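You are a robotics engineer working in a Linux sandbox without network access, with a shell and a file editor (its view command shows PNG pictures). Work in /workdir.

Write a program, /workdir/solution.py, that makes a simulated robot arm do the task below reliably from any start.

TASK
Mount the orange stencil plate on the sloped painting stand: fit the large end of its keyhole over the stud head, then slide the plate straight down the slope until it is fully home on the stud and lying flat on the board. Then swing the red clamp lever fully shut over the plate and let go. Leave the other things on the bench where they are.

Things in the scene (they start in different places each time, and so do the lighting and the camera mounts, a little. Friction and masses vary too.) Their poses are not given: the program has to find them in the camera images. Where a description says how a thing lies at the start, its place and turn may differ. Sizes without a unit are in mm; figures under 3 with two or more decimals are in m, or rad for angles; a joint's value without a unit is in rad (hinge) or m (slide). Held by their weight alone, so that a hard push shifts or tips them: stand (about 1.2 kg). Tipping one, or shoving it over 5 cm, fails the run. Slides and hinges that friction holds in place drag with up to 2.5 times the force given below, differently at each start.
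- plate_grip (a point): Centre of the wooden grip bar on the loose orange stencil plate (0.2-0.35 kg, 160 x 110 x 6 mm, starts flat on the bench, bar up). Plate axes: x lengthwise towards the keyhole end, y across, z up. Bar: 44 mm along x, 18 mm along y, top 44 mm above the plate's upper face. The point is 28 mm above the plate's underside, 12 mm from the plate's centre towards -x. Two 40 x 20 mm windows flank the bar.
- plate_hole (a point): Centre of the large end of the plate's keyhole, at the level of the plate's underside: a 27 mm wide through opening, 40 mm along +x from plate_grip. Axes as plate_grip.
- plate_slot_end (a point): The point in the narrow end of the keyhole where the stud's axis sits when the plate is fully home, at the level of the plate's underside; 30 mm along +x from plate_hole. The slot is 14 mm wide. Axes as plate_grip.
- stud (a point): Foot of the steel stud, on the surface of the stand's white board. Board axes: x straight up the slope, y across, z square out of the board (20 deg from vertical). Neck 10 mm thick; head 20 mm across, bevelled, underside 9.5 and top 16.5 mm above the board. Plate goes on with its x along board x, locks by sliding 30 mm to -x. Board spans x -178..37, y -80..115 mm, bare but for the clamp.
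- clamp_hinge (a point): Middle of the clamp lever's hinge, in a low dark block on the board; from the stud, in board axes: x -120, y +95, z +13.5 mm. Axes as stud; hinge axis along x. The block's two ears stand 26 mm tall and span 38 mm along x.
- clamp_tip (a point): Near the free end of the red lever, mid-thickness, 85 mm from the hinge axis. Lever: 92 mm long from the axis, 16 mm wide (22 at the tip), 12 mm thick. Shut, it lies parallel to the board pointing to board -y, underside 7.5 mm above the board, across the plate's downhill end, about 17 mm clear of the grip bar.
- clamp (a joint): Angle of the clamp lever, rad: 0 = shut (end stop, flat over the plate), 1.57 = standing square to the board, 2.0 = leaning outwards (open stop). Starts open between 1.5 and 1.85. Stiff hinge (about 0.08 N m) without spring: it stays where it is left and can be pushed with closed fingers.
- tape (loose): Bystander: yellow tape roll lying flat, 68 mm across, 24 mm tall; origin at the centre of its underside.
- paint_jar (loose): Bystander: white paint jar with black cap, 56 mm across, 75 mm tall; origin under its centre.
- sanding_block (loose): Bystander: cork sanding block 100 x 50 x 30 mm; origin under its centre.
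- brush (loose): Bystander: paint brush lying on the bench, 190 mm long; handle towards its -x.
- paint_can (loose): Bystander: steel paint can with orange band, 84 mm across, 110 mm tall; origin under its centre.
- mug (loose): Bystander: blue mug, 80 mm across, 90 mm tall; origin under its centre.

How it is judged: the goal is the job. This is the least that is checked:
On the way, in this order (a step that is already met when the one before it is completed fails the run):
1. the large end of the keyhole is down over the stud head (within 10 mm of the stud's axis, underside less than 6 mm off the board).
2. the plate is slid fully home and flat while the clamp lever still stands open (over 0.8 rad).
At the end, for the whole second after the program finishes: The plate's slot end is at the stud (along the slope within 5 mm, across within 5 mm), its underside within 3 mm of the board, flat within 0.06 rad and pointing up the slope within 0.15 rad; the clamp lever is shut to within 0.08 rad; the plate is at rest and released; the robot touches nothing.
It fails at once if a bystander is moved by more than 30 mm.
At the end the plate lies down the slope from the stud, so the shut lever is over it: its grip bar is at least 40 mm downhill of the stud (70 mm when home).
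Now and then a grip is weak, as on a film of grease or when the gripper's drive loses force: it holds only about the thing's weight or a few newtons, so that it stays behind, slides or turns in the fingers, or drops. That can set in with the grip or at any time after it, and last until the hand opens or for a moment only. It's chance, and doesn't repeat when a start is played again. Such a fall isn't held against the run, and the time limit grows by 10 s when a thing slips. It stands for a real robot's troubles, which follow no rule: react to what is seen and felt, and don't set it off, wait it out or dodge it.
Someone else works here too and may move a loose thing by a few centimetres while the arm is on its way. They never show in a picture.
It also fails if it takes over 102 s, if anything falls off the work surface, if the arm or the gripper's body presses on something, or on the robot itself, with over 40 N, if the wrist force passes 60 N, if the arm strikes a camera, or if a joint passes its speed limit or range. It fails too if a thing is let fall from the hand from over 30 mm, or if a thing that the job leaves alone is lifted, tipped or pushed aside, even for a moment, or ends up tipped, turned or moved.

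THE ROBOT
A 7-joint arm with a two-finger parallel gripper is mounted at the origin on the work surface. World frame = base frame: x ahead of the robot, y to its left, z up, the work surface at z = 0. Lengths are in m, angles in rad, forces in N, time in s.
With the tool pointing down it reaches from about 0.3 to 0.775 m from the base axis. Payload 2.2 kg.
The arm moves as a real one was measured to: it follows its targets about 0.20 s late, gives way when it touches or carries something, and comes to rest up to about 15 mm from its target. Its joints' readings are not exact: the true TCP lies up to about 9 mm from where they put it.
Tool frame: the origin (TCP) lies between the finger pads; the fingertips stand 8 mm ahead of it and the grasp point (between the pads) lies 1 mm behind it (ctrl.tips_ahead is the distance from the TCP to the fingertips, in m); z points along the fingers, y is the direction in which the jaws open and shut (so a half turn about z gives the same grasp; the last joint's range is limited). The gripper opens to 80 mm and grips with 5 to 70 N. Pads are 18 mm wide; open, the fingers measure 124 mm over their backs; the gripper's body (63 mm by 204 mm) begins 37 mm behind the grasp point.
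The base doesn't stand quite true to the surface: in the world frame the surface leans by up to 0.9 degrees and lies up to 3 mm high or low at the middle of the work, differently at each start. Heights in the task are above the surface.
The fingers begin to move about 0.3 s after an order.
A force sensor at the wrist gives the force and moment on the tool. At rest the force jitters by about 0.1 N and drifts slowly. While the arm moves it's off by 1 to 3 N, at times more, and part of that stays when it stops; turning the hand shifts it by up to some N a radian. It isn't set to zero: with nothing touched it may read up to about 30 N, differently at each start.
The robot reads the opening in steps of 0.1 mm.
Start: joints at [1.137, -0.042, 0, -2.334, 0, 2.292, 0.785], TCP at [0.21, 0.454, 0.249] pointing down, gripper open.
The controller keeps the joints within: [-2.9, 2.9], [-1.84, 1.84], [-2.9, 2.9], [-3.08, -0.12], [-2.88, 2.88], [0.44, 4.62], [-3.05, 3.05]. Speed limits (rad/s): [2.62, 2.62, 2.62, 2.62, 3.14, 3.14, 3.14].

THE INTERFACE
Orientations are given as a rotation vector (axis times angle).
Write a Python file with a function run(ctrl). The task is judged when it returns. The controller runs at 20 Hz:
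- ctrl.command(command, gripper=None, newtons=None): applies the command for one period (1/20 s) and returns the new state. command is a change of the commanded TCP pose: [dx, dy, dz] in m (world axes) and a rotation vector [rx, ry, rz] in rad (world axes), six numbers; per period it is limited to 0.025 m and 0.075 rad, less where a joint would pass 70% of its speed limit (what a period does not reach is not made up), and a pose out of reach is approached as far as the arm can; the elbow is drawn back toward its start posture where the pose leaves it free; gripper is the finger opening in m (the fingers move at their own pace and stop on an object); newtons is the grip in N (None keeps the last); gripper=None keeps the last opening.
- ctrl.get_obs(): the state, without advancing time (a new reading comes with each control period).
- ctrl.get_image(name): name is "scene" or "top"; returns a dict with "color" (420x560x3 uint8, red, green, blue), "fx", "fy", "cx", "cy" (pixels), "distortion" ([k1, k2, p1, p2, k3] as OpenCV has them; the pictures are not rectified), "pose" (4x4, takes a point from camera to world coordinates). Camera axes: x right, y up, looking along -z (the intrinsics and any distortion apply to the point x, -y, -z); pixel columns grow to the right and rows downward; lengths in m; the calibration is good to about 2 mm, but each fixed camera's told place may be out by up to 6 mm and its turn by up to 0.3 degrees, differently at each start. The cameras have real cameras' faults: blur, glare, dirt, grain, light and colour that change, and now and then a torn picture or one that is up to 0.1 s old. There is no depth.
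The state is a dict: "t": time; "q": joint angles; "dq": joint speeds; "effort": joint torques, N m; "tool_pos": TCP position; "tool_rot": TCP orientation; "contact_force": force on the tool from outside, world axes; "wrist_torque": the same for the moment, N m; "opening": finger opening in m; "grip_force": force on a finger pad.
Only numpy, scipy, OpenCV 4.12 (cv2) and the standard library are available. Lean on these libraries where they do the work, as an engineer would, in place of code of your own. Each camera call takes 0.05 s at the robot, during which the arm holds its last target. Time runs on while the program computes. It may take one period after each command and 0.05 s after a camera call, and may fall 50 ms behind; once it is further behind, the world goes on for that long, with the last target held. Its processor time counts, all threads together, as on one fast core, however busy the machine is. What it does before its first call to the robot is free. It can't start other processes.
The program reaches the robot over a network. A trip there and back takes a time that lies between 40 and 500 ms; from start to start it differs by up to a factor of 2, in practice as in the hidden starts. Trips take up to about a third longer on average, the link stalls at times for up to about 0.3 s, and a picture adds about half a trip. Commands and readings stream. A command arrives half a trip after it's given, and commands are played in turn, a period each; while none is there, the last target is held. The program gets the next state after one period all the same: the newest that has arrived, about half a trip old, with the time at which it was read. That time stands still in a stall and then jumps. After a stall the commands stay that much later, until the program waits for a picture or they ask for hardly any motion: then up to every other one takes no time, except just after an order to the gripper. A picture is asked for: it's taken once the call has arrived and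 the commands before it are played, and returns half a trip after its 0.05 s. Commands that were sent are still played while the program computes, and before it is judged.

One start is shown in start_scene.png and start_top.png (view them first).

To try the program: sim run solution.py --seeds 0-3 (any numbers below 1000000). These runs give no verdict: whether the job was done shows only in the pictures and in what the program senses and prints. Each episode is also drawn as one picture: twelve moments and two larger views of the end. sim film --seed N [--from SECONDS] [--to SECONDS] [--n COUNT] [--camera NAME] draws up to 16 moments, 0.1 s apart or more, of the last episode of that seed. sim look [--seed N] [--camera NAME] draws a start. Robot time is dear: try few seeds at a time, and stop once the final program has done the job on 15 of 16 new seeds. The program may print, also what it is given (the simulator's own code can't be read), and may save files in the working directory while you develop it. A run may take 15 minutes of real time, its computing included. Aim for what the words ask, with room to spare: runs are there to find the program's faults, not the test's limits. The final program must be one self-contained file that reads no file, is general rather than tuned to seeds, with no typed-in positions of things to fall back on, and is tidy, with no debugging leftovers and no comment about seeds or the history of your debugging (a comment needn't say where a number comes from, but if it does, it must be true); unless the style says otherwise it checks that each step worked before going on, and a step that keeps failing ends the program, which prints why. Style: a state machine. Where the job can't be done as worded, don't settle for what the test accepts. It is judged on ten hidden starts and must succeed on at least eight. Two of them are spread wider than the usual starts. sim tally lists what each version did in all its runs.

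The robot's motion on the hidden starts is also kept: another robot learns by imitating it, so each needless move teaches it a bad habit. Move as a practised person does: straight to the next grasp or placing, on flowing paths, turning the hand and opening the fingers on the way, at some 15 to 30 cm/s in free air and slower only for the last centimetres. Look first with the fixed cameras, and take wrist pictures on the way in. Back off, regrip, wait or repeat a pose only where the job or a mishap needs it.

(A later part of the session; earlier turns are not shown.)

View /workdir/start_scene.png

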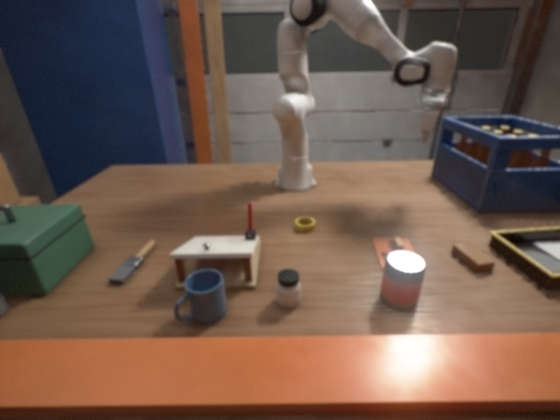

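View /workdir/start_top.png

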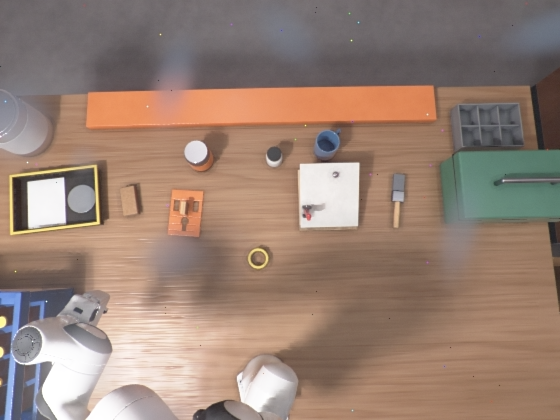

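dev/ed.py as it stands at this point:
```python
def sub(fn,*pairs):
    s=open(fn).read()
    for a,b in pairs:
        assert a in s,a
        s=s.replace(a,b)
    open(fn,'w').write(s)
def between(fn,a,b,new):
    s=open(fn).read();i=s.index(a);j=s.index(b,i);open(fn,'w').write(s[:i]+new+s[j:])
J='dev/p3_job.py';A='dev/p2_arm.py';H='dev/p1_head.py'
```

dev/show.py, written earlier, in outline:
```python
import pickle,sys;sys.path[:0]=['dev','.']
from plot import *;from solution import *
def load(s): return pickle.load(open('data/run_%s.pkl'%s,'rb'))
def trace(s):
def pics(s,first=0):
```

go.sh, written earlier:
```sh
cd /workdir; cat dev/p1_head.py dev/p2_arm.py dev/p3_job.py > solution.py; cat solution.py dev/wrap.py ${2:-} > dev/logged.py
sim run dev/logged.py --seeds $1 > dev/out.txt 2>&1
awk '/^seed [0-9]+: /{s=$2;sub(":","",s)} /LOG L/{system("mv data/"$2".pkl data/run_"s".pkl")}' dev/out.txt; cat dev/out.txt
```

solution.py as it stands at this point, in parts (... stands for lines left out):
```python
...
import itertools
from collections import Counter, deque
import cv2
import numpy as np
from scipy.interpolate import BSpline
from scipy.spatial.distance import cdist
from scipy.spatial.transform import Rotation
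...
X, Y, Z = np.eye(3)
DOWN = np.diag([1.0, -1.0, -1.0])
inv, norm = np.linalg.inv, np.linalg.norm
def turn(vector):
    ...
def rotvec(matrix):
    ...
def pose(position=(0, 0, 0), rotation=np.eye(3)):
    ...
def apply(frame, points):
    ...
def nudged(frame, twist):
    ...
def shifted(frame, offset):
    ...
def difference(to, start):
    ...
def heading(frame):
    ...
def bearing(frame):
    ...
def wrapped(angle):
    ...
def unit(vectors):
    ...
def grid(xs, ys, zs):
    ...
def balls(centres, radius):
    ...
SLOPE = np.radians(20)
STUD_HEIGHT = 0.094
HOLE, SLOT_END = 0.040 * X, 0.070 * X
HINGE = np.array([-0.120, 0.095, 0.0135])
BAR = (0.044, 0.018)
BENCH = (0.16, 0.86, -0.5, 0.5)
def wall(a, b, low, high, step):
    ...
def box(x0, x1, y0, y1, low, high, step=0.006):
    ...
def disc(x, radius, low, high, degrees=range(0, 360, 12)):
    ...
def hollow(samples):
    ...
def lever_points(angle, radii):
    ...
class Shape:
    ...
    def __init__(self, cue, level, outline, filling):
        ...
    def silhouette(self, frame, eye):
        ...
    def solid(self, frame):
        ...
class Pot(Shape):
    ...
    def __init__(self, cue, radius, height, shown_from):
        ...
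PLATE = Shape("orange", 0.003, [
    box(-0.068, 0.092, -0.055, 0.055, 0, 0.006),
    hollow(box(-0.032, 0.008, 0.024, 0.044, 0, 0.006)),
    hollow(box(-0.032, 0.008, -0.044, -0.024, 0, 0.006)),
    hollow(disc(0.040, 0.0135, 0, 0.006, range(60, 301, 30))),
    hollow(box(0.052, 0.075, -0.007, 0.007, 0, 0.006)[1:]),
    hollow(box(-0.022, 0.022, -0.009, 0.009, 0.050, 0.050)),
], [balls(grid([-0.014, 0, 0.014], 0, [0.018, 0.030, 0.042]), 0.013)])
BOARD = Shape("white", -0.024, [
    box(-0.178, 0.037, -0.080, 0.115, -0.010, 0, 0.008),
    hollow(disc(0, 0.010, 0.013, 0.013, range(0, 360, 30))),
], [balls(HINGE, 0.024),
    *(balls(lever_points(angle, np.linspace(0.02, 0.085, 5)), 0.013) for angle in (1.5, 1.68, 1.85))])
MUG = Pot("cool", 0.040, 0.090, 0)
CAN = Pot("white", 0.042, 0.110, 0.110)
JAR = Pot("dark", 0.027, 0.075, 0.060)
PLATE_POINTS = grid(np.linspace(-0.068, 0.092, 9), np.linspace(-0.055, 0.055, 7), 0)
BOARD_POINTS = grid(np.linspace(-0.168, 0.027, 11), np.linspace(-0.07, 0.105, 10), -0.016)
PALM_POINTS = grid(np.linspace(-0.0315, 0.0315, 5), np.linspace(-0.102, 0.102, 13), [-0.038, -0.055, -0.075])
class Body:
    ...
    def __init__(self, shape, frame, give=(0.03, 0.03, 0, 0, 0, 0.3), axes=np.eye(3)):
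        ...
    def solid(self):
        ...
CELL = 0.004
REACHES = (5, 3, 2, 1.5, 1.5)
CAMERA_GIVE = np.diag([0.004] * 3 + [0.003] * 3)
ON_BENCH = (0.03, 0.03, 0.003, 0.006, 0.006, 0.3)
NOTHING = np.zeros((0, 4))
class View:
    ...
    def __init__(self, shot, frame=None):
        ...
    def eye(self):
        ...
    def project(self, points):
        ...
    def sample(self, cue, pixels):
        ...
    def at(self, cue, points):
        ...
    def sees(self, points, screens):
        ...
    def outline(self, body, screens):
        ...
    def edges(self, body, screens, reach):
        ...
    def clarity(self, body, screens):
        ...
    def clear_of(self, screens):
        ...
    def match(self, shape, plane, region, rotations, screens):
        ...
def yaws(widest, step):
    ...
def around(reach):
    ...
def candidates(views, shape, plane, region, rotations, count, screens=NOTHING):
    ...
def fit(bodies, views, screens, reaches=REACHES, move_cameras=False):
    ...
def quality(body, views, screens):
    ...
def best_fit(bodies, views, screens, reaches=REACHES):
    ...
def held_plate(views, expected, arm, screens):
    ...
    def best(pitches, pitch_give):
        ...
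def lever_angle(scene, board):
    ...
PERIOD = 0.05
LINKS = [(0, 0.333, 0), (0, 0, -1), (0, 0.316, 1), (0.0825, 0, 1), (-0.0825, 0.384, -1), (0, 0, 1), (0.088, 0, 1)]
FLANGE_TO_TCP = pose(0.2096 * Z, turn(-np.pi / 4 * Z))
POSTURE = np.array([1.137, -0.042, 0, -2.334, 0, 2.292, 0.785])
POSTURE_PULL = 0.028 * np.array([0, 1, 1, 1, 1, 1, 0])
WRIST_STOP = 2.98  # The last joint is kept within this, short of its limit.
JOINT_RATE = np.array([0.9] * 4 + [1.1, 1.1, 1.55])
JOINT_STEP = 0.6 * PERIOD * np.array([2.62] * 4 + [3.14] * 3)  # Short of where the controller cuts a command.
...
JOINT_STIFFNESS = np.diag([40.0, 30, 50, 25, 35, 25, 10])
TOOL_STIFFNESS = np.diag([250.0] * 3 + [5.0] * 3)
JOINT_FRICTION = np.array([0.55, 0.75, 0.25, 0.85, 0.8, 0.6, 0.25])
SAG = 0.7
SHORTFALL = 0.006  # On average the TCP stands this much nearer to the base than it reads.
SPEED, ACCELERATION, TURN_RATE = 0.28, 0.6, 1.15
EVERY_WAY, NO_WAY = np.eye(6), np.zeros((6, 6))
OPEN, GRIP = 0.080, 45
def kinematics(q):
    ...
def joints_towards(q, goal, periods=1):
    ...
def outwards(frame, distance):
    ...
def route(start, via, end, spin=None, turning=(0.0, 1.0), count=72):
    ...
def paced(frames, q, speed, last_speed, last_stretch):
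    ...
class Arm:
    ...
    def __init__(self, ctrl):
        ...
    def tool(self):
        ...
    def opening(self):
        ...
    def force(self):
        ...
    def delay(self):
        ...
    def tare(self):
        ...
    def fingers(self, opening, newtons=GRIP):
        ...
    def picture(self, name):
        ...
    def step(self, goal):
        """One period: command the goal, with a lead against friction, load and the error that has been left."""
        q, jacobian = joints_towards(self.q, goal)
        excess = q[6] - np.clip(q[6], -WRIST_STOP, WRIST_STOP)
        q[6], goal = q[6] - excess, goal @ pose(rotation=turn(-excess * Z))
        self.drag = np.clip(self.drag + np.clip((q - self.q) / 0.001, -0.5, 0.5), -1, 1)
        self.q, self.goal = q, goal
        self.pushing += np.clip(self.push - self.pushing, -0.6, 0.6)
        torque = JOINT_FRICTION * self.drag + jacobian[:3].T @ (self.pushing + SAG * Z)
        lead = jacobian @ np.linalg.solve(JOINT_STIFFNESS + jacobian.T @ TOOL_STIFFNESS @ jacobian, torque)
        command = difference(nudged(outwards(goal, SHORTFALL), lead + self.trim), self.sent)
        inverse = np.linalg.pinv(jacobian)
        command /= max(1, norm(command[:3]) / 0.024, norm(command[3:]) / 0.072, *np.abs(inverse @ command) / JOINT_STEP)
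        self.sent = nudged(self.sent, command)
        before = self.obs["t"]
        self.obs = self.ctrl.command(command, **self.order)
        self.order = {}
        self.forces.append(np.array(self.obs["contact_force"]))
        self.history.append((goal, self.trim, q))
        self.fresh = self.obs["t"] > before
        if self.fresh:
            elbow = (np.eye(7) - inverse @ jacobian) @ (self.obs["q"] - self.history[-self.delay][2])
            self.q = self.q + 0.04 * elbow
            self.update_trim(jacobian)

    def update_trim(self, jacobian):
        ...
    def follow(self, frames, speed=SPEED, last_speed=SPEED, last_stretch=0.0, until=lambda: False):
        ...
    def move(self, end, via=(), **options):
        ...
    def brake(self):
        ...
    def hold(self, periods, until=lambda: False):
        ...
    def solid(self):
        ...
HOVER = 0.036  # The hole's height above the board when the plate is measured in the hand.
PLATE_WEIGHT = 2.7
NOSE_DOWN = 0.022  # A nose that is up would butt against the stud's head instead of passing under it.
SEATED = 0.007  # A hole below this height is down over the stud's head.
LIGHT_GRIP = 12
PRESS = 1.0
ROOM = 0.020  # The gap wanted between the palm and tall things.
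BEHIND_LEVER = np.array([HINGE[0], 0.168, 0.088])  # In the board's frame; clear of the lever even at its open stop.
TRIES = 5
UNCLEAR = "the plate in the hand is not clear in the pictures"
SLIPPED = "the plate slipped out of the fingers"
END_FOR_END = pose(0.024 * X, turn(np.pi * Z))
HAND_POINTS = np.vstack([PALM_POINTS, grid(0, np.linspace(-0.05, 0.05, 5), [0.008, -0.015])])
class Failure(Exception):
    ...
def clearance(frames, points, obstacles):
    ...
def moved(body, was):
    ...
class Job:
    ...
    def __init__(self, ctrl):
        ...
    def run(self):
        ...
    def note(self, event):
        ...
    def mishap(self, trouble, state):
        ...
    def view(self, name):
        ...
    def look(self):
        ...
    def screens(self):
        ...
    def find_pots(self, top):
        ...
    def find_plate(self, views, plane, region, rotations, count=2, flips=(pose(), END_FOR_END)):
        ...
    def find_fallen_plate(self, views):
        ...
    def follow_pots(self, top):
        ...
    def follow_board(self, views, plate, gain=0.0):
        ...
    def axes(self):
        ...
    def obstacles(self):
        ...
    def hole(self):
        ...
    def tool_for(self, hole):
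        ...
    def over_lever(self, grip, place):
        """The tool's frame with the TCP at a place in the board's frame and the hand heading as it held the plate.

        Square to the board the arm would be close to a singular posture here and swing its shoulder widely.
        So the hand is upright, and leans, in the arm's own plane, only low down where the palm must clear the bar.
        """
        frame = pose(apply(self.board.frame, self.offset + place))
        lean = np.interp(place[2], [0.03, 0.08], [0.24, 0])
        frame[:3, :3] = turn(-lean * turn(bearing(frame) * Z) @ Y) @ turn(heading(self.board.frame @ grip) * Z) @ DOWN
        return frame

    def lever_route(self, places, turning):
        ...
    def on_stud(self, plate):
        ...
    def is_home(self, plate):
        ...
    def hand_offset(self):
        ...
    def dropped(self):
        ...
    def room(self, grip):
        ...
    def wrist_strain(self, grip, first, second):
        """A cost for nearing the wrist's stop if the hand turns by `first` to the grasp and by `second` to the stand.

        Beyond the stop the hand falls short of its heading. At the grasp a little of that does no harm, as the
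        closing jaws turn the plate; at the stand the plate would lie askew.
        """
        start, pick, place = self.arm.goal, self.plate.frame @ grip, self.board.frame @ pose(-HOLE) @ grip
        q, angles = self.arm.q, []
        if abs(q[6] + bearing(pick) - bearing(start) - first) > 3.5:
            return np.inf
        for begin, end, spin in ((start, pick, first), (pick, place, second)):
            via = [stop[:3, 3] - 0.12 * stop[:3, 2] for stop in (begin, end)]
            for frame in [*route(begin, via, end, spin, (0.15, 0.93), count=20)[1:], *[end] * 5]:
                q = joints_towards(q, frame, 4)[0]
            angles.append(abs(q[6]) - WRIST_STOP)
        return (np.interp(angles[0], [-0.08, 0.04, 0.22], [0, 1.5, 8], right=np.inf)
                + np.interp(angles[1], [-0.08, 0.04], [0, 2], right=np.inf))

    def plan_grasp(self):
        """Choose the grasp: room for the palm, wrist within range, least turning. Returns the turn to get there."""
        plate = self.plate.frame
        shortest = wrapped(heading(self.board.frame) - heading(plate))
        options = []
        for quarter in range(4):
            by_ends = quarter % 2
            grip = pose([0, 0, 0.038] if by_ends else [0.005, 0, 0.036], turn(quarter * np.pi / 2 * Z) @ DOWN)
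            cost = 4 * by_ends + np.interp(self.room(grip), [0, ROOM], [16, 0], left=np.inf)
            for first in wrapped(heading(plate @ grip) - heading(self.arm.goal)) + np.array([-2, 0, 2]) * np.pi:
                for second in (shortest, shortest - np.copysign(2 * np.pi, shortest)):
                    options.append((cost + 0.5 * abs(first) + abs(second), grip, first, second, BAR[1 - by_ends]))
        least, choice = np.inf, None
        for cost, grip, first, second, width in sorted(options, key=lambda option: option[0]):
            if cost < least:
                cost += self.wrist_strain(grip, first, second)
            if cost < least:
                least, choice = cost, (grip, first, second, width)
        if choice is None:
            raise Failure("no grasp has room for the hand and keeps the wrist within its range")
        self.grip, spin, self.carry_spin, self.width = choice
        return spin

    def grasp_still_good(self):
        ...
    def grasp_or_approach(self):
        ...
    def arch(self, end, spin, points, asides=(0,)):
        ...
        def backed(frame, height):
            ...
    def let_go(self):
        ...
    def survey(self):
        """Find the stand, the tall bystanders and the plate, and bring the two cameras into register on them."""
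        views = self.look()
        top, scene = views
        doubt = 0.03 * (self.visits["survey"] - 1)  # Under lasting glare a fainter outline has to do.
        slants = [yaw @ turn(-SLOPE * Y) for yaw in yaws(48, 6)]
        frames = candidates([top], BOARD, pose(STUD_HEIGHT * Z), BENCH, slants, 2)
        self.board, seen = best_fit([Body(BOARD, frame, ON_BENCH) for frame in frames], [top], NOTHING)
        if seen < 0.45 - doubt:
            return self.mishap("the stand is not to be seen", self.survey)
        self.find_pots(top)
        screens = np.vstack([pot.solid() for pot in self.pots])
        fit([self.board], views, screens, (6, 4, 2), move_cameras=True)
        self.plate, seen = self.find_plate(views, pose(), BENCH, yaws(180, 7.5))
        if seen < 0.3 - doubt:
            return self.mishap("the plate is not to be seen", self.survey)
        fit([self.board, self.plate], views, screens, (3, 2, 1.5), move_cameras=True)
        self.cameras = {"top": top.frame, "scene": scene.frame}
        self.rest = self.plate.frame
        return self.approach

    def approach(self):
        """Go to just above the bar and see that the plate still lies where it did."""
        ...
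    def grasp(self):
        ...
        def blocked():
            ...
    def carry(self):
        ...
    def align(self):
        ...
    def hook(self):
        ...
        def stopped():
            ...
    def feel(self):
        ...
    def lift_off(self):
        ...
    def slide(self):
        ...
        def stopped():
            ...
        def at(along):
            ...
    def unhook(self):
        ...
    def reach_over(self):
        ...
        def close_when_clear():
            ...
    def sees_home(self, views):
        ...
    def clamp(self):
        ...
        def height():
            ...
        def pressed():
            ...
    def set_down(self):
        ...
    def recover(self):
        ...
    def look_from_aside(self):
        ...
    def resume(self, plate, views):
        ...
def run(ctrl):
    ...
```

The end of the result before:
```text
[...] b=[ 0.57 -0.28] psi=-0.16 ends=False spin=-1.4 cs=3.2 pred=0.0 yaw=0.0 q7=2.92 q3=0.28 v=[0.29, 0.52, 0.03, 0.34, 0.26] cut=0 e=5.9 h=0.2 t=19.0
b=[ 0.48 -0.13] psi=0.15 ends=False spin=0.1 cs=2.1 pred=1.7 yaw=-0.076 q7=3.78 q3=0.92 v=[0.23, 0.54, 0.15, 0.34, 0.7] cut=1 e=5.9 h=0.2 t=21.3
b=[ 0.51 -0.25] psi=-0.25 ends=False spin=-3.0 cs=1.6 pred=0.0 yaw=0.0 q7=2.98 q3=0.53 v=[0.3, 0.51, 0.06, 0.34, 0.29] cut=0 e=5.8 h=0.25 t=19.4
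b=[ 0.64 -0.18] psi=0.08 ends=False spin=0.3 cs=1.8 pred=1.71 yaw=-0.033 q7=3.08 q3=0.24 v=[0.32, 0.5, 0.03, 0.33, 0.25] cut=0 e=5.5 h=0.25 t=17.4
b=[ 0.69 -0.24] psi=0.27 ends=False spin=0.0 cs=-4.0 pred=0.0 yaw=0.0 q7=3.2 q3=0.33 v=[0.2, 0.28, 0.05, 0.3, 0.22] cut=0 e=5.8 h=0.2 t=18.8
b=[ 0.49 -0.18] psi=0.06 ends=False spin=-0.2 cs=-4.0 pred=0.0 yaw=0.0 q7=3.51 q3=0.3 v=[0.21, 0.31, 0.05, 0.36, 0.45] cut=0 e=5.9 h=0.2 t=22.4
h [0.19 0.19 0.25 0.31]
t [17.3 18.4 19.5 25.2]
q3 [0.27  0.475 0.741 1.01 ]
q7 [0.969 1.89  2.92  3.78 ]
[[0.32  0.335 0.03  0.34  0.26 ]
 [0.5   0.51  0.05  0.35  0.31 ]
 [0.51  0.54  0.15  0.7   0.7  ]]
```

```bash
cd /workdir && python - <<'E'
import sys
sys.path.insert(0,'dev')
from ed import *
sub(A,('''        excess = q[6] - np.clip(q[6], -WRIST_STOP, WRIST_STOP)
        q[6], goal = q[6] - excess, goal @ pose(rotation=turn(-excess * Z))
''','''        inverse = np.linalg.pinv(jacobian)
        excess = q[6] - np.clip(q[6], -WRIST_STOP, WRIST_STOP)
        if excess:  # Turn the goal back about the fingers, by as much as brings the last joint to its stop.
            goal = goal @ pose(rotation=turn(-excess / (inverse[6, 3:] @ goal[:3, 2]) * Z))
            q = joints_towards(self.q, goal)[0]
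'''),
("        inverse = np.linalg.pinv(jacobian)\n        command /=","        command /="))
sub(J,('''        for begin, end, spin in ((start, pick, first), (pick, place, second)):
''','''        stops = [start, pick, place, self.over_lever(grip, BEHIND_LEVER)]
        for begin, end, spin in zip(stops, stops[1:], (first, second, 0)):
'''),
('''        start, pick, place = self.arm.goal, self.plate.frame @ grip, self.board.frame @ pose(-HOLE) @ grip
        q, angles = self.arm.q, []
''','''        start, pick, place = self.arm.goal, self.plate.frame @ grip, self.board.frame @ pose(-HOLE) @ grip
        q, excess = self.arm.q, []
'''),
("            angles.append(abs(q[6]) - WRIST_STOP)\n","            excess.append(abs(q[6]) - WRIST_STOP)\n"),
('''        return (np.interp(angles[0], [-0.08, 0.04, 0.22], [0, 1.5, 8], right=np.inf)
                + np.interp(angles[1], [-0.08, 0.04], [0, 2], right=np.inf))
''','''        return (np.interp(excess[0], [-0.08, 0.04, 0.22], [0, 1.5, 8], right=np.inf)
                + np.interp(max(excess[1:]), [-0.08, 0.02], [0, 2], right=np.inf))
'''))
E
cat dev/p1_head.py dev/p2_arm.py dev/p3_job.py > solution.py; OMP_NUM_THREADS=1 python dev/mock.py
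```

```text
none []
b=[ 0.69 -0.17] psi=0.0 ends=False spin=1.2 cs=0.8 pred=0.0 yaw=0.0 q7=2.92 q3=0.41 v=[0.5, 0.49, 0.03, 0.33, 0.23] cut=0 e=6.0 h=0.26 t=17.3
b=[ 0.66 -0.27] psi=0.09 ends=False spin=2.8 cs=-3.9 pred=0.0 yaw=0.0 q7=2.8 q3=0.31 v=[0.5, 0.28, 0.05, 0.3, 0.22] cut=0 e=5.9 h=0.2 t=20.2
b=[0.58 0.22] psi=-0.07 ends=False spin=1.5 cs=-2.7 pred=0.0 yaw=-0.0 q7=2.78 q3=1.01 v=[0.46, 0.51, 0.04, 0.33, 0.26] cut=0 e=5.4 h=0.19 t=20.0
b=[ 0.5  -0.27] psi=0.32 ends=False spin=-2.8 cs=2.0 pred=0.29 yaw=0.0 q7=2.97 q3=0.29 v=[0.3, 0.5, 0.04, 0.35, 0.27] cut=0 e=5.8 h=0.2 t=19.5
b=[ 0.64 -0.27] psi=0.04 ends=False spin=-0.5 cs=2.5 pred=1.6 yaw=-0.024 q7=2.99 q3=0.28 v=[0.22, 0.51, 0.03, 0.32, 0.23] cut=0 e=5.9 h=0.2 t=18.2
b=[ 0.65 -0.2 ] psi=0.1 ends=True spin=-1.4 cs=1.9 pred=0.0 yaw=0.0 q7=1.62 q3=0.3 v=[0.26, 0.5, 0.03, 0.32, 0.24] cut=0 e=5.4 h=0.25 t=17.8
b=[ 0.62 -0.25] psi=-0.2 ends=False spin=0.7 cs=1.1 pred=0.0 yaw=0.0 q7=2.93 q3=0.5 v=[0.49, 0.49, 0.05, 0.34, 0.25] cut=0 e=6.0 h=0.3 t=17.2
b=[ 0.59 -0.2 ] psi=-0.08 ends=False spin=-1.0 cs=2.9 pred=0.0 yaw=-0.008 q7=2.99 q3=0.3 v=[0.2, 0.5, 0.03, 0.34, 0.27] cut=0 e=5.7 h=0.25 t=18.4
b=[ 0.51 -0.23] psi=0.23 ends=False spin=-3.1 cs=2.2 pred=0.53 yaw=0.0 q7=2.98 q3=0.46 v=[0.3, 0.51, 0.06, 0.35, 0.28] cut=0 e=5.9 h=0.2 t=19.5
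b=[ 0.5 -0.3] psi=-0.14 ends=False spin=-3.2 cs=2.0 pred=2.23 yaw=0.0 q7=2.98 q3=0.28 v=[0.29, 0.5, 0.04, 0.35, 0.28] cut=0 e=5.8 h=0.2 t=19.3
b=[ 0.59 -0.23] psi=0.06 ends=False spin=3.0 cs=-4.0 pred=0.34 yaw=0.0 q7=2.95 q3=0.34 v=[0.48, 0.28, 0.05, 0.33, 0.26] cut=0 e=5.9 h=0.2 t=20.3
b=[ 0.6  -0.15] psi=-0.04 ends=False spin=-1.1 cs=3.0 pred=0.0 yaw=0.0 q7=2.94 q3=0.35 v=[0.24, 0.5, 0.04, 0.34, 0.27] cut=0 e=5.5 h=0.25 t=18.4
b=[0.69 0.34] psi=-0.32 ends=False spin=-1.1 cs=2.7 pred=0.0 yaw=-0.0 q7=1.42 q3=0.51 v=[0.35, 0.23, 0.05, 0.7, 0.7] cut=109 e=5.5 h=0.19 t=25.2
b=[ 0.58 -0.3 ] psi=0.06 ends=False spin=2.9 cs=-3.9 pred=0.0 yaw=0.0 q7=2.8 q3=0.34 v=[0.48, 0.27, 0.05, 0.33, 0.25] cut=0 e=5.8 h=0.2 t=20.2
b=[ 0.69 -0.35] psi=-0.02 ends=False spin=-2.9 cs=1.7 pred=0.04 yaw=0.0 q7=2.98 q3=0.4 v=[0.3, 0.5, 0.04, 0.31, 0.21] cut=0 e=6.0 h=0.3 t=19.0
b=[ 0.59 -0.27] psi=0.11 ends=False spin=2.7 cs=-3.8 pred=0.0 yaw=0.0 q7=2.54 q3=0.34 v=[0.45, 0.26, 0.05, 0.33, 0.25] cut=0 e=5.7 h=0.2 t=20.0
b=[ 0.6  -0.32] psi=-0.22 ends=False spin=1.0 cs=0.8 pred=0.0 yaw=0.0 q7=2.95 q3=0.18 v=[0.48, 0.44, 0.03, 0.33, 0.24] cut=0 e=5.8 h=0.23 t=18.0
b=[ 0.58 -0.3 ] psi=-0.07 ends=False spin=2.7 cs=-3.9 pred=0.0 yaw=0.0 q7=2.76 q3=0.35 v=[0.5, 0.29, 0.05, 0.31, 0.25] cut=0 e=5.9 h=0.2 t=20.0
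b=[ 0.61 -0.25] psi=-0.13 ends=False spin=-0.9 cs=2.8 pred=0.0 yaw=0.0 q7=2.93 q3=0.23 v=[0.22, 0.5, 0.03, 0.34, 0.25] cut=0 e=5.4 h=0.25 t=18.4
b=[ 0.67 -0.33] psi=0.25 ends=False spin=-2.7 cs=1.9 pred=0.0 yaw=0.0 q7=2.91 q3=0.3 v=[0.31, 0.5, 0.03, 0.34, 0.21] cut=0 e=5.5 h=0.23 t=19.0
b=[ 0.56 -0.3 ] psi=-0.22 ends=False spin=-1.0 cs=2.7 pred=0.0 yaw=0.0 q7=2.97 q3=0.22 v=[0.27, 0.51, 0.03, 0.34, 0.26] cut=0 e=5.8 h=0.23 t=19.0
b=[ 0.62 -0.29] psi=-0.04 ends=False spin=-3.2 cs=2.0 pred=2.67 yaw=0.0 q7=2.98 q3=0.29 v=[0.3, 0.5, 0.03, 0.32, 0.24] cut=0 e=5.6 h=0.25 t=19.2
b=[ 0.59 -0.31] psi=0.24 ends=True spin=-1.9 cs=2.5 pred=0.0 yaw=0.0 q7=2.0 q3=0.3 v=[0.24, 0.5, 0.02, 0.3, 0.24] cut=0 e=5.8 h=0.2 t=18.5
b=[ 0.65 -0.31] psi=0.19 ends=False spin=-3.1 cs=2.1 pred=0.27 yaw=0.0 q7=2.98 q3=0.21 v=[0.29, 0.5, 0.02, 0.3, 0.22] cut=0 e=5.7 h=0.23 t=19.2
b=[ 0.49 -0.24] psi=0.15 ends=False spin=-3.0 cs=2.0 pred=0.58 yaw=0.0 q7=2.98 q3=0.3 v=[0.3, 0.5, 0.05, 0.35, 0.29] cut=0 e=5.8 h=0.2 t=19.6
b=[ 0.52 -0.28] psi=0.27 ends=True spin=-1.6 cs=2.3 pred=0.0 yaw=0.0 q7=2.25 q3=0.27 v=[0.23, 0.5, 0.04, 0.35, 0.27] cut=0 e=5.8 h=0.2 t=18.5
b=[ 0.63 -0.34] psi=0.2 ends=True spin=-1.8 cs=2.4 pred=0.0 yaw=0.0 q7=1.99 q3=0.41 v=[0.26, 0.5, 0.04, 0.31, 0.22] cut=0 e=5.5 h=0.25 t=18.6
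b=[ 0.49 -0.21] psi=0.22 ends=False spin=-3.0 cs=2.1 pred=0.74 yaw=0.0 q7=2.98 q3=0.62 v=[0.3, 0.51, 0.07, 0.35, 0.3] cut=0 e=5.8 h=0.2 t=19.8
b=[ 0.56 -0.19] psi=-0.15 ends=False spin=0.6 cs=1.2 pred=0.35 yaw=0.0 q7=2.98 q3=0.47 v=[0.46, 0.5, 0.05, 0.35, 0.28] cut=0 e=5.6 h=0.25 t=17.3
b=[ 0.65 -0.27] psi=0.01 ends=False spin=-0.3 cs=2.3 pred=1.21 yaw=-0.046 q7=2.99 q3=0.2 v=[0.22, 0.5, 0.03, 0.32, 0.23] cut=0 e=5.6 h=0.23 t=18.0
b=[ 0.57 -0.21] psi=-0.17 ends=False spin=-0.3 cs=2.1 pred=0.0 yaw=0.0 q7=2.98 q3=0.48 v=[0.19, 0.5, 0.05, 0.35, 0.27] cut=0 e=5.7 h=0.25 t=17.9
b=[ 0.53 -0.3 ] psi=0.25 ends=False spin=-2.8 cs=1.9 pred=1.9 yaw=0.0 q7=2.98 q3=0.63 v=[0.32, 0.52, 0.07, 0.35, 0.26] cut=0 e=5.6 h=0.2 t=19.2
b=[ 0.67 -0.12] psi=0.05 ends=False spin=1.5 cs=0.5 pred=0.0 yaw=0.0 q7=2.95 q3=0.37 v=[0.5, 0.45, 0.04, 0.34, 0.24] cut=0 e=6.0 h=0.26 t=17.5
b=[ 0.57 -0.17] psi=-0.06 ends=True spin=-1.6 cs=2.0 pred=0.0 yaw=0.0 q7=1.68 q3=0.5 v=[0.25, 0.5, 0.06, 0.34, 0.27] cut=0 e=5.8 h=0.25 t=18.2
b=[ 0.69 -0.2 ] psi=0.06 ends=False spin=0.7 cs=1.3 pred=0.0 yaw=0.0 q7=2.94 q3=0.28 v=[0.41, 0.5, 0.03, 0.33, 0.23] cut=0 e=5.8 h=0.23 t=17.2
b=[ 0.54 -0.26] psi=-0.23 ends=False spin=1.0 cs=0.8 pred=0.53 yaw=0.0 q7=2.95 q3=0.25 v=[0.47, 0.5, 0.03, 0.35, 0.28] cut=0 e=5.9 h=0.2 t=17.4
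b=[ 0.57 -0.28] psi=-0.16 ends=False spin=-1.4 cs=3.2 pred=0.0 yaw=0.0 q7=2.92 q3=0.28 v=[0.29, 0.52, 0.03, 0.34, 0.26] cut=0 e=5.9 h=0.2 t=19.0
b=[ 0.48 -0.13] psi=0.15 ends=False spin=3.2 cs=-4.2 pred=0.0 yaw=0.0 q7=2.92 q3=0.32 v=[0.42, 0.32, 0.06, 0.36, 0.55] cut=0 e=5.9 h=0.2 t=21.8
b=[ 0.51 -0.25] psi=-0.25 ends=False spin=-3.0 cs=1.6 pred=0.0 yaw=0.0 q7=2.98 q3=0.53 v=[0.3, 0.51, 0.06, 0.34, 0.29] cut=0 e=5.8 h=0.25 t=19.4
b=[ 0.64 -0.18] psi=0.08 ends=False spin=-2.8 cs=1.8 pred=0.87 yaw=0.0 q7=2.98 q3=0.25 v=[0.31, 0.5, 0.03, 0.33, 0.25] cut=0 e=5.4 h=0.25 t=18.8
b=[ 0.69 -0.24] psi=0.27 ends=False spin=3.2 cs=-4.0 pred=1.16 yaw=0.0 q7=2.98 q3=0.32 v=[0.46, 0.28, 0.05, 0.3, 0.22] cut=0 e=5.9 h=0.2 t=20.4
b=[ 0.49 -0.18] psi=0.06 ends=False spin=2.9 cs=-4.0 pred=1.5 yaw=0.0 q7=2.98 q3=0.29 v=[0.5, 0.31, 0.05, 0.36, 0.31] cut=0 e=6.0 h=0.2 t=21.0
h [0.19 0.19 0.25 0.31]
t [17.3 18.4 19.6 25.2]
q3 [0.27 0.48 0.74 1.01]
q7 [0.969 1.86  2.722 2.99 ]
[[0.33 0.34 0.03 0.34 0.26]
 [0.5  0.51 0.05 0.35 0.31]
 [0.51 0.53 0.1  0.7  0.7 ]]
```

```bash
cd /workdir && python - <<'E'
from solution import *
for r in np.arange(.74,.84,.01):
    q=POSTURE.copy()
    for rr in np.linspace(.5,r,60): q=joints_towards(q,pose(turn(.75*Z)@[rr,0,.135],DOWN),1)[0]
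    for k in range(5): q=joints_towards(q,pose(turn(.75*Z)@[r,0,.135],DOWN),1)[0]
    print(round(r,2),q.round(2))
E
bash dev/go.sh 301 dev/inj_p.py; bash dev/go.sh 103 dev/inj_p.py; python - <<'E'
import pickle,numpy as np
for s in (301,103):
    L=pickle.load(open(f'data/run_{s}.pkl','rb'));q=np.array([x[3]['q'][6] for x in L['steps']]);print(s,q.min(),q.max(),[(e[0],round(q[min(e[1],len(q)-1)],2)) for e in L['ev']])
E
```

```text
0.74 [ 0.78  0.84 -0.04 -1.3   0.03  2.14  1.52]
0.75 [ 0.77  0.88 -0.04 -1.23  0.03  2.11  1.52]
0.76 [ 0.77  0.92 -0.03 -1.15  0.03  2.07  1.52]
0.77 [ 0.77  0.97 -0.03 -1.06  0.03  2.03  1.52]
0.78 [ 0.77  1.03 -0.03 -0.96  0.03  1.99  1.52]
0.79 [ 0.76  1.1  -0.03 -0.82  0.03  1.93  1.53]
0.8 [ 0.76  1.23 -0.03 -0.59  0.03  1.82  1.53]
0.81 [ 0.76  0.86 -0.01 -1.28  0.01  2.14  1.53]
0.82 [ 0.76  1.16 -0.01 -0.72  0.01  1.88  1.53]
0.83 [ 0.75  1.39 -0.02 -0.3   0.02  1.69  1.53]
seed 301: ran (25.73 s, 1.27 s of it while the program computed)
  peaks (forces smoothed over 0.04 s; joint_speed as a share of its limit): {'wrist_N': 13.42, 'joint_speed': 0.5}; upsets: ['plate was moved 23 mm at 4.8 s']
  printed:
    > 0.0 survey
    > 0.9 approach
    room [np.float64(0.05), np.float64(0.003), np.float64(0.05), np.float64(0.003)] [array([0.7337, 0.1958]), array([ 0.7956, -0.1261]), array([ 0.7513, -0.011 ])] [ 0.6125  0.11   -0.0006] -2.095308345064434
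    grasp 0.018 -3.2323092207121347 2.3112375272737467
    6.6 s: the plate has been moved
    > 6.6 grasp
    > 8.7 carry
    > 12.6 align
    held [ 0.0057  0.002  -0.0018  0.0012 -0.0023 -0.0076] 0.47 [0.68, 0.36]
    held [ 0.0057  0.002  -0.0018  0.0005 -0.0013 -0.0074] 0.47 [0.67, 0.36]
    > 13.6 hook
      hole [ 0.0016 -0.001   0.0037] [-0.1846  0.749   3.3954]
    > 15.6 slide
      hole [-0.0307 -0.001   0.0034] [5.5282 0.1523 2.302 ]
    > 17.9 reach_over
    > 20.3 clamp
    24.3 s: the plate is home and the lever is shut
    LOG L223890663
seed 301 drawn, picture: /workdir/pics/film_91_301.png
1 run
seed 103: ran (24.83 s, 1.19 s of it while the program computed)
  peaks (forces smoothed over 0.04 s; joint_speed as a share of its limit): {'wrist_N': 12.69, 'joint_speed': 0.5}; upsets: ['plate was moved 18 mm at 3.5 s']
  printed:
    > 0.0 survey
    > 0.6 approach
    room [np.float64(0.138), np.float64(0.183), np.float64(0.138), np.float64(0.183)] [array([0.7721, 0.1782]), array([ 0.752 , -0.1904]), array([ 0.7085, -0.0065])] [ 0.5309  0.338  -0.0055] -1.6682262501257012
    grasp 0.018 -2.805224289477825 1.850860238922679
    5.6 s: the plate has been moved
    > 5.6 grasp
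    > 7.6 carry
    > 11.8 align
    held [0.0013 0.0041 0.0002 0.0036 0.0128 0.0137] 0.5 [0.67, 0.41]
    held [ 0.0001  0.0023  0.0003 -0.0037  0.1107  0.012 ] 0.43 [0.67, 0.34]
    > 12.7 hook
      hole [ 0.0014 -0.0004 -0.005 ] [-0.3067  1.0098  3.3695]
    > 14.8 slide
      hole [-0.031  -0.0021 -0.0051] [ 4.8095 -1.3812  2.4225]
    > 17.0 reach_over
    > 19.6 clamp
    23.4 s: the plate is home and the lever is shut
    LOG L223919139
seed 103 drawn, picture: /workdir/pics/film_92_103.png
1 run
301 -0.5214002401281308 2.9422987161647947 [('survey', np.float64(0.79)), ('approach', np.float64(0.79)), ('grasp', np.float64(2.91)), ('carry', np.float64(2.91)), ('align', np.float64(-0.47)), ('hook', np.float64(-0.47)), ('slide', np.float64(-0.48)), ('reach_over', np.float64(-0.52)), ('clamp', np.float64(0.17))]
103 -0.7455119814247309 2.8803003102162212 [('survey', np.float64(0.79)), ('approach', np.float64(0.79)), ('grasp', np.float64(2.88)), ('carry', np.float64(2.84)), ('align', np.float64(-0.67)), ('hook', np.float64(-0.67)), ('slide', np.float64(-0.69)), ('reach_over', np.float64(-0.75)), ('clamp', np.float64(0.04))]
```

```bash
cd /workdir && python - <<'E'
import sys
sys.path.insert(0,'dev')
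from ed import *
sub(J,('''        So the hand is upright, and leans, in the arm's own plane, only low down where the palm must clear the bar.
''','''        So the hand is upright. It leans, in the arm's own plane, only low down where the palm must clear the bar
        and far out where the arm would be fully stretched.
'''),
("        lean = np.interp(place[2], [0.03, 0.08], [0.24, 0])\n","        lean = max(np.interp(place[2], [0.03, 0.08], [0.24, 0]), np.interp(norm(frame[:2, 3]), [0.76, 0.84], [0, 0.24]))\n"))
E
cat dev/p1_head.py dev/p2_arm.py dev/p3_job.py > solution.py; OMP_NUM_THREADS=1 python dev/mock.py | grep -v "cut=0"
python - <<'E'
import sys;sys.path[:0]=['dev','.']
from show import *
L=load(301);T=[p for p in L['pics'] if p[0]=='top'];E=L['end']
for sh,f in zip((CAN,MUG,JAR),E['pots']):
    o=[]
    for p in (T[0],T[-1]):
        b=Body(sh,f);fit([b],[View(p[1],E['cameras']['top'])],NOTHING);o.append(b.frame[:2,3])
    print(((o[1]-o[0])*1e3).round(1))
E
md5sum solution.py; sim run solution.py --seeds 400-407
```

```text
none []
h [0.19 0.19 0.25 0.31]
t [17.3 18.4 19.6 21.8]
q3 [0.27 0.48 0.74 1.01]
q7 [0.969 1.86  2.722 2.99 ]
[[0.33 0.34 0.03 0.34 0.26]
 [0.5  0.51 0.05 0.35 0.31]
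 [0.51 0.53 0.1  0.37 0.55]]
[0.1 0.4]
[-0.5 -1.2]
[-0.4  0.5]
3cbb085ddb8d19a0c9ace85460c4d62b  solution.py
seed 400: ran (26.74 s, 1.36 s of it while the program computed)
  peaks (forces smoothed over 0.04 s; joint_speed as a share of its limit): {'wrist_N': 15.41, 'joint_speed': 0.49}
  printed:
    25.3 s: the plate is home and the lever is shut
seed 401: ran (2.9 s, 0.84 s of it while the program computed)
  peaks (forces smoothed over 0.04 s; joint_speed as a share of its limit): {'wrist_N': 0.03, 'joint_speed': 0.0}
  printed:
    Stopped: no grasp has room for the hand and keeps the wrist within its range
seed 402: ran (25.89 s, 1.35 s of it while the program computed)
  peaks (forces smoothed over 0.04 s; joint_speed as a share of its limit): {'wrist_N': 16.84, 'joint_speed': 0.43}; upsets: ['plate was moved 20 mm at 2.7 s']
  printed:
    5.7 s: the plate has been moved
    24.5 s: the plate is home and the lever is shut
seed 403: ran (23.76 s, 1.2 s of it while the program computed)
  peaks (forces smoothed over 0.04 s; joint_speed as a share of its limit): {'wrist_N': 13.19, 'joint_speed': 0.31}; upsets: ['plate was moved 28 mm at 3.2 s']
  printed:
    4.9 s: the plate has been moved
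    22.3 s: the plate is home and the lever is shut
seed 404: ran (26.47 s, 1.37 s of it while the program computed)
  peaks (forces smoothed over 0.04 s; joint_speed as a share of its limit): {'wrist_N': 16.62, 'joint_speed': 0.48}; upsets: ['plate was moved 27 mm at 5.1 s']
  printed:
    6.4 s: the plate has been moved
    25.0 s: the plate is home and the lever is shut
seed 405: ran (24.23 s, 1.27 s of it while the program computed)
  peaks (forces smoothed over 0.04 s; joint_speed as a share of its limit): {'wrist_N': 14.52, 'joint_speed': 0.49}
  printed:
    22.8 s: the plate is home and the lever is shut
seed 406: ran (31.04 s, 2.17 s of it while the program computed)
  peaks (forces smoothed over 0.04 s; joint_speed as a share of its limit): {'wrist_N': 17.2, 'joint_speed': 0.49}
  printed:
    8.9 s: the plate slipped out of the fingers
    29.6 s: the plate is home and the lever is shut
seed 407: ran (26.19 s, 1.32 s of it while the program computed)
  peaks (forces smoothed over 0.04 s; joint_speed as a share of its limit): {'wrist_N': 14.64, 'joint_speed': 0.5}
  printed:
    24.7 s: the plate is home and the lever is shut
seed 400 drawn, picture: /workdir/pics/film_100_400.png
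seed 402 drawn, picture: /workdir/pics/film_100_402.png
seed 403 drawn, picture: /workdir/pics/film_100_403.png
seed 404 drawn, picture: /workdir/pics/film_100_404.png
seed 405 drawn, picture: /workdir/pics/film_100_405.png
seed 406 drawn, picture: /workdir/pics/film_100_406.png
seed 407 drawn, picture: /workdir/pics/film_100_407.png
8 run
```

```bash
cd /workdir && bash dev/go.sh 401 dev/inj_p.py; python - <<'E'
import sys;sys.path[:0]=['dev','.']
from show import *
np.set_printoptions(precision=3,suppress=True,linewidth=200)
L=load(401);E=L['end'];ims=[]
print(E['board'][:3,3],heading(E['board']))
for p in L['pics'][:2]:
    v=View(p[1],E['cameras'][p[0]]);im=cv2.resize(p[1]['color'][:,:,::-1],None,fx=1.7,fy=1.7,interpolation=cv2.INTER_CUBIC)
    for b,col in [(Body(BOARD,E['board']),(0,255,0)),(Body(PLATE,E['plate']),(255,0,255))]+[(Body(s,f),c) for s,f,c in zip((CAN,MUG,JAR),E['pots'],((0,0,255),(255,255,0),(0,255,255)))]:
        for u in v.outline(b,NOTHING)[2][:,0]:cv2.circle(im,tuple(((u+.5)*1.7).astype(int)),1,col,-1)
    ims.append(im)
tile(ims,'dev/q.png',2)
E
```

View /workdir/dev/q.png

```text
seed 401: ran (2.96 s, 0.9 s of it while the program computed)
  peaks (forces smoothed over 0.04 s; joint_speed as a share of its limit): {'wrist_N': 0.03, 'joint_speed': 0.0}
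  printed:
    > 0.0 survey
    > 0.7 approach
    room [np.float64(-0.0), np.float64(-0.01), np.float64(-0.0), np.float64(-0.01)] [array([0.7929, 0.2427]), array([ 0.7571, -0.1165]), array([ 0.6412, -0.0277])] [ 0.6208 -0.1402  0.0012] 3.072671317418961
    Stopped: no grasp has room for the hand and keeps the wrist within its range
    LOG L224122051
1 run
[0.689 0.12  0.093] 0.18068929991787253
```

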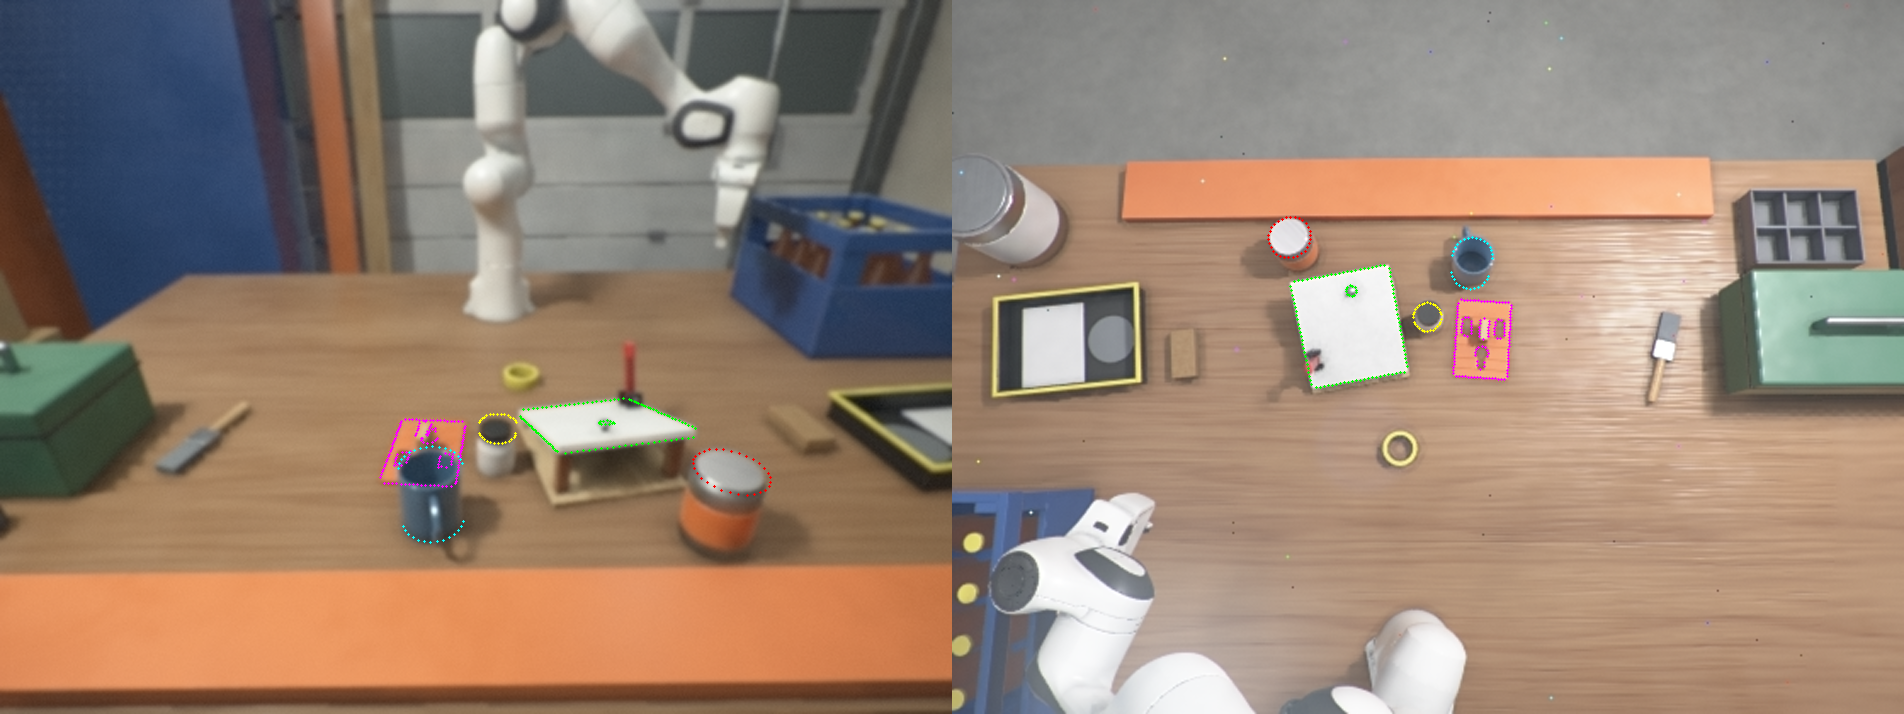

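```bash
cd /workdir && python - <<'E'
import sys
sys.path.insert(0,'dev')
from ed import *
sub(J,('''        for quarter in range(4):
            by_ends = quarter % 2
            grip = pose([0, 0, 0.038] if by_ends else [0.005, 0, 0.036], turn(quarter * np.pi / 2 * Z) @ DOWN)
            cost = 4 * by_ends + np.interp(self.room(grip), [0, ROOM], [16, 0], left=np.inf)
''','''        for (place, by_ends, drawback), half_turns in itertools.product(GRASPS, (0, 1)):
            grip = pose(place, turn((half_turns + by_ends / 2) * np.pi * Z) @ DOWN)
            cost = drawback + np.interp(self.room(grip), [0, ROOM], [16, 0], left=np.inf)
'''),
("TRIES = 5\n",'''# Ways to hold the bar: the TCP in the plate's frame, whether by the bar's ends, and a cost. By the ends the hand
# hides more of the plate; high up the pads hold less, but the palm passes over a low neighbour.
GRASPS = [([0.005, 0, 0.036], 0, 0), ([0, 0, 0.038], 1, 4), ([0.005, 0, 0.044], 0, 5), ([0, 0, 0.044], 1, 9)]
TRIES = 5
'''),
('''        self.rest = self.plate.frame
''','''        self.rest = self.plate.frame
        for pot in self.pots:  # The gaps that matter are those near the plate: stand the pots on its level.
            pot.frame[2, 3] = self.rest[2, 3]
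            fit([pot], [top], NOTHING, (3, 2))
'''))
E
bash dev/go.sh 401 dev/inj_p.py; python dev/show.py 401; cat > /tmp/pm.py <<'E'
import sys;sys.path[:0]=['dev','.']
from show import *
for s in sys.argv[1:]:
  L=load(s);T=[p for p in L['pics'] if p[0]=='top'];E=L['end']
  for sh,f in zip((CAN,MUG,JAR),E['pots']):
    o=[]
    for p in (T[0],T[-1]):
        b=Body(sh,f);fit([b],[View(p[1],E['cameras']['top'])],NOTHING);o.append(b.frame[:2,3])
    print(s,((o[1]-o[0])*1e3).round(1))
  print(E['grip'][:3,3])
E
python /tmp/pm.py 401
```

View /workdir/dev/p.png

```text
seed 401: ran (24.53 s, 1.22 s of it while the program computed)
  peaks (forces smoothed over 0.04 s; joint_speed as a share of its limit): {'wrist_N': 13.04, 'joint_speed': 0.51}; upsets: ['plate was moved 19 mm at 4.6 s']
  printed:
    > 0.0 survey
    > 0.7 approach
    room [np.float64(-0.001), np.float64(-0.006), np.float64(-0.001), np.float64(-0.006)] [array([0.7962, 0.2414]), array([ 0.7608, -0.1178]), array([ 0.6449, -0.029 ])] [ 0.6208 -0.1402  0.0012] 3.072671317418961
    grasp 0.018 1.9356682606951097 -2.8919820175010886
    5.7 s: the plate has been moved
    room [np.float64(0.002), np.float64(-0.011), np.float64(0.002), np.float64(-0.011)] [array([0.7962, 0.2414]), array([ 0.7608, -0.1178]), array([ 0.6449, -0.029 ])] [ 0.6313 -0.1556  0.0018] 3.0750972440431865
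    grasp 0.018 0.002425926624225472 -2.894407944125314
    > 5.7 grasp
    > 7.8 carry
    > 12.1 align
    held [ 0.0059  0.0008 -0.0062  0.0044  0.0047 -0.0005] 0.63 [0.73, 0.54]
    held [ 0.0057  0.0002 -0.0054  0.0045  0.0175  0.0069] 0.63 [0.72, 0.54]
    > 12.9 hook
      hole [ 0.0007 -0.0005  0.0024] [-1.032   0.1944  2.8284]
    > 14.8 slide
      hole [-0.0311 -0.001   0.0012] [5.8051 0.3523 1.0863]
    > 17.0 reach_over
    > 19.3 clamp
    23.1 s: the plate is home and the lever is shut
    LOG L224206167
seed 401 drawn, picture: /workdir/pics/film_102_401.png
1 run
[('survey', 0, 0.0), ('approach', 0, 0.65), ('grasp', 70, 5.7083), ('carry', 109, 7.825), ('align', 194, 12.0917), ('hook', 194, 12.8667), ('slide', 228, 14.775), ('reach_over', 273, 17.0333), ('clamp', 311, 19.3417)]
401 [-0.2 -0.3]
401 [ 0.1 -0. ]
401 [-0.   0.1]
[0.005 0.    0.044]
```

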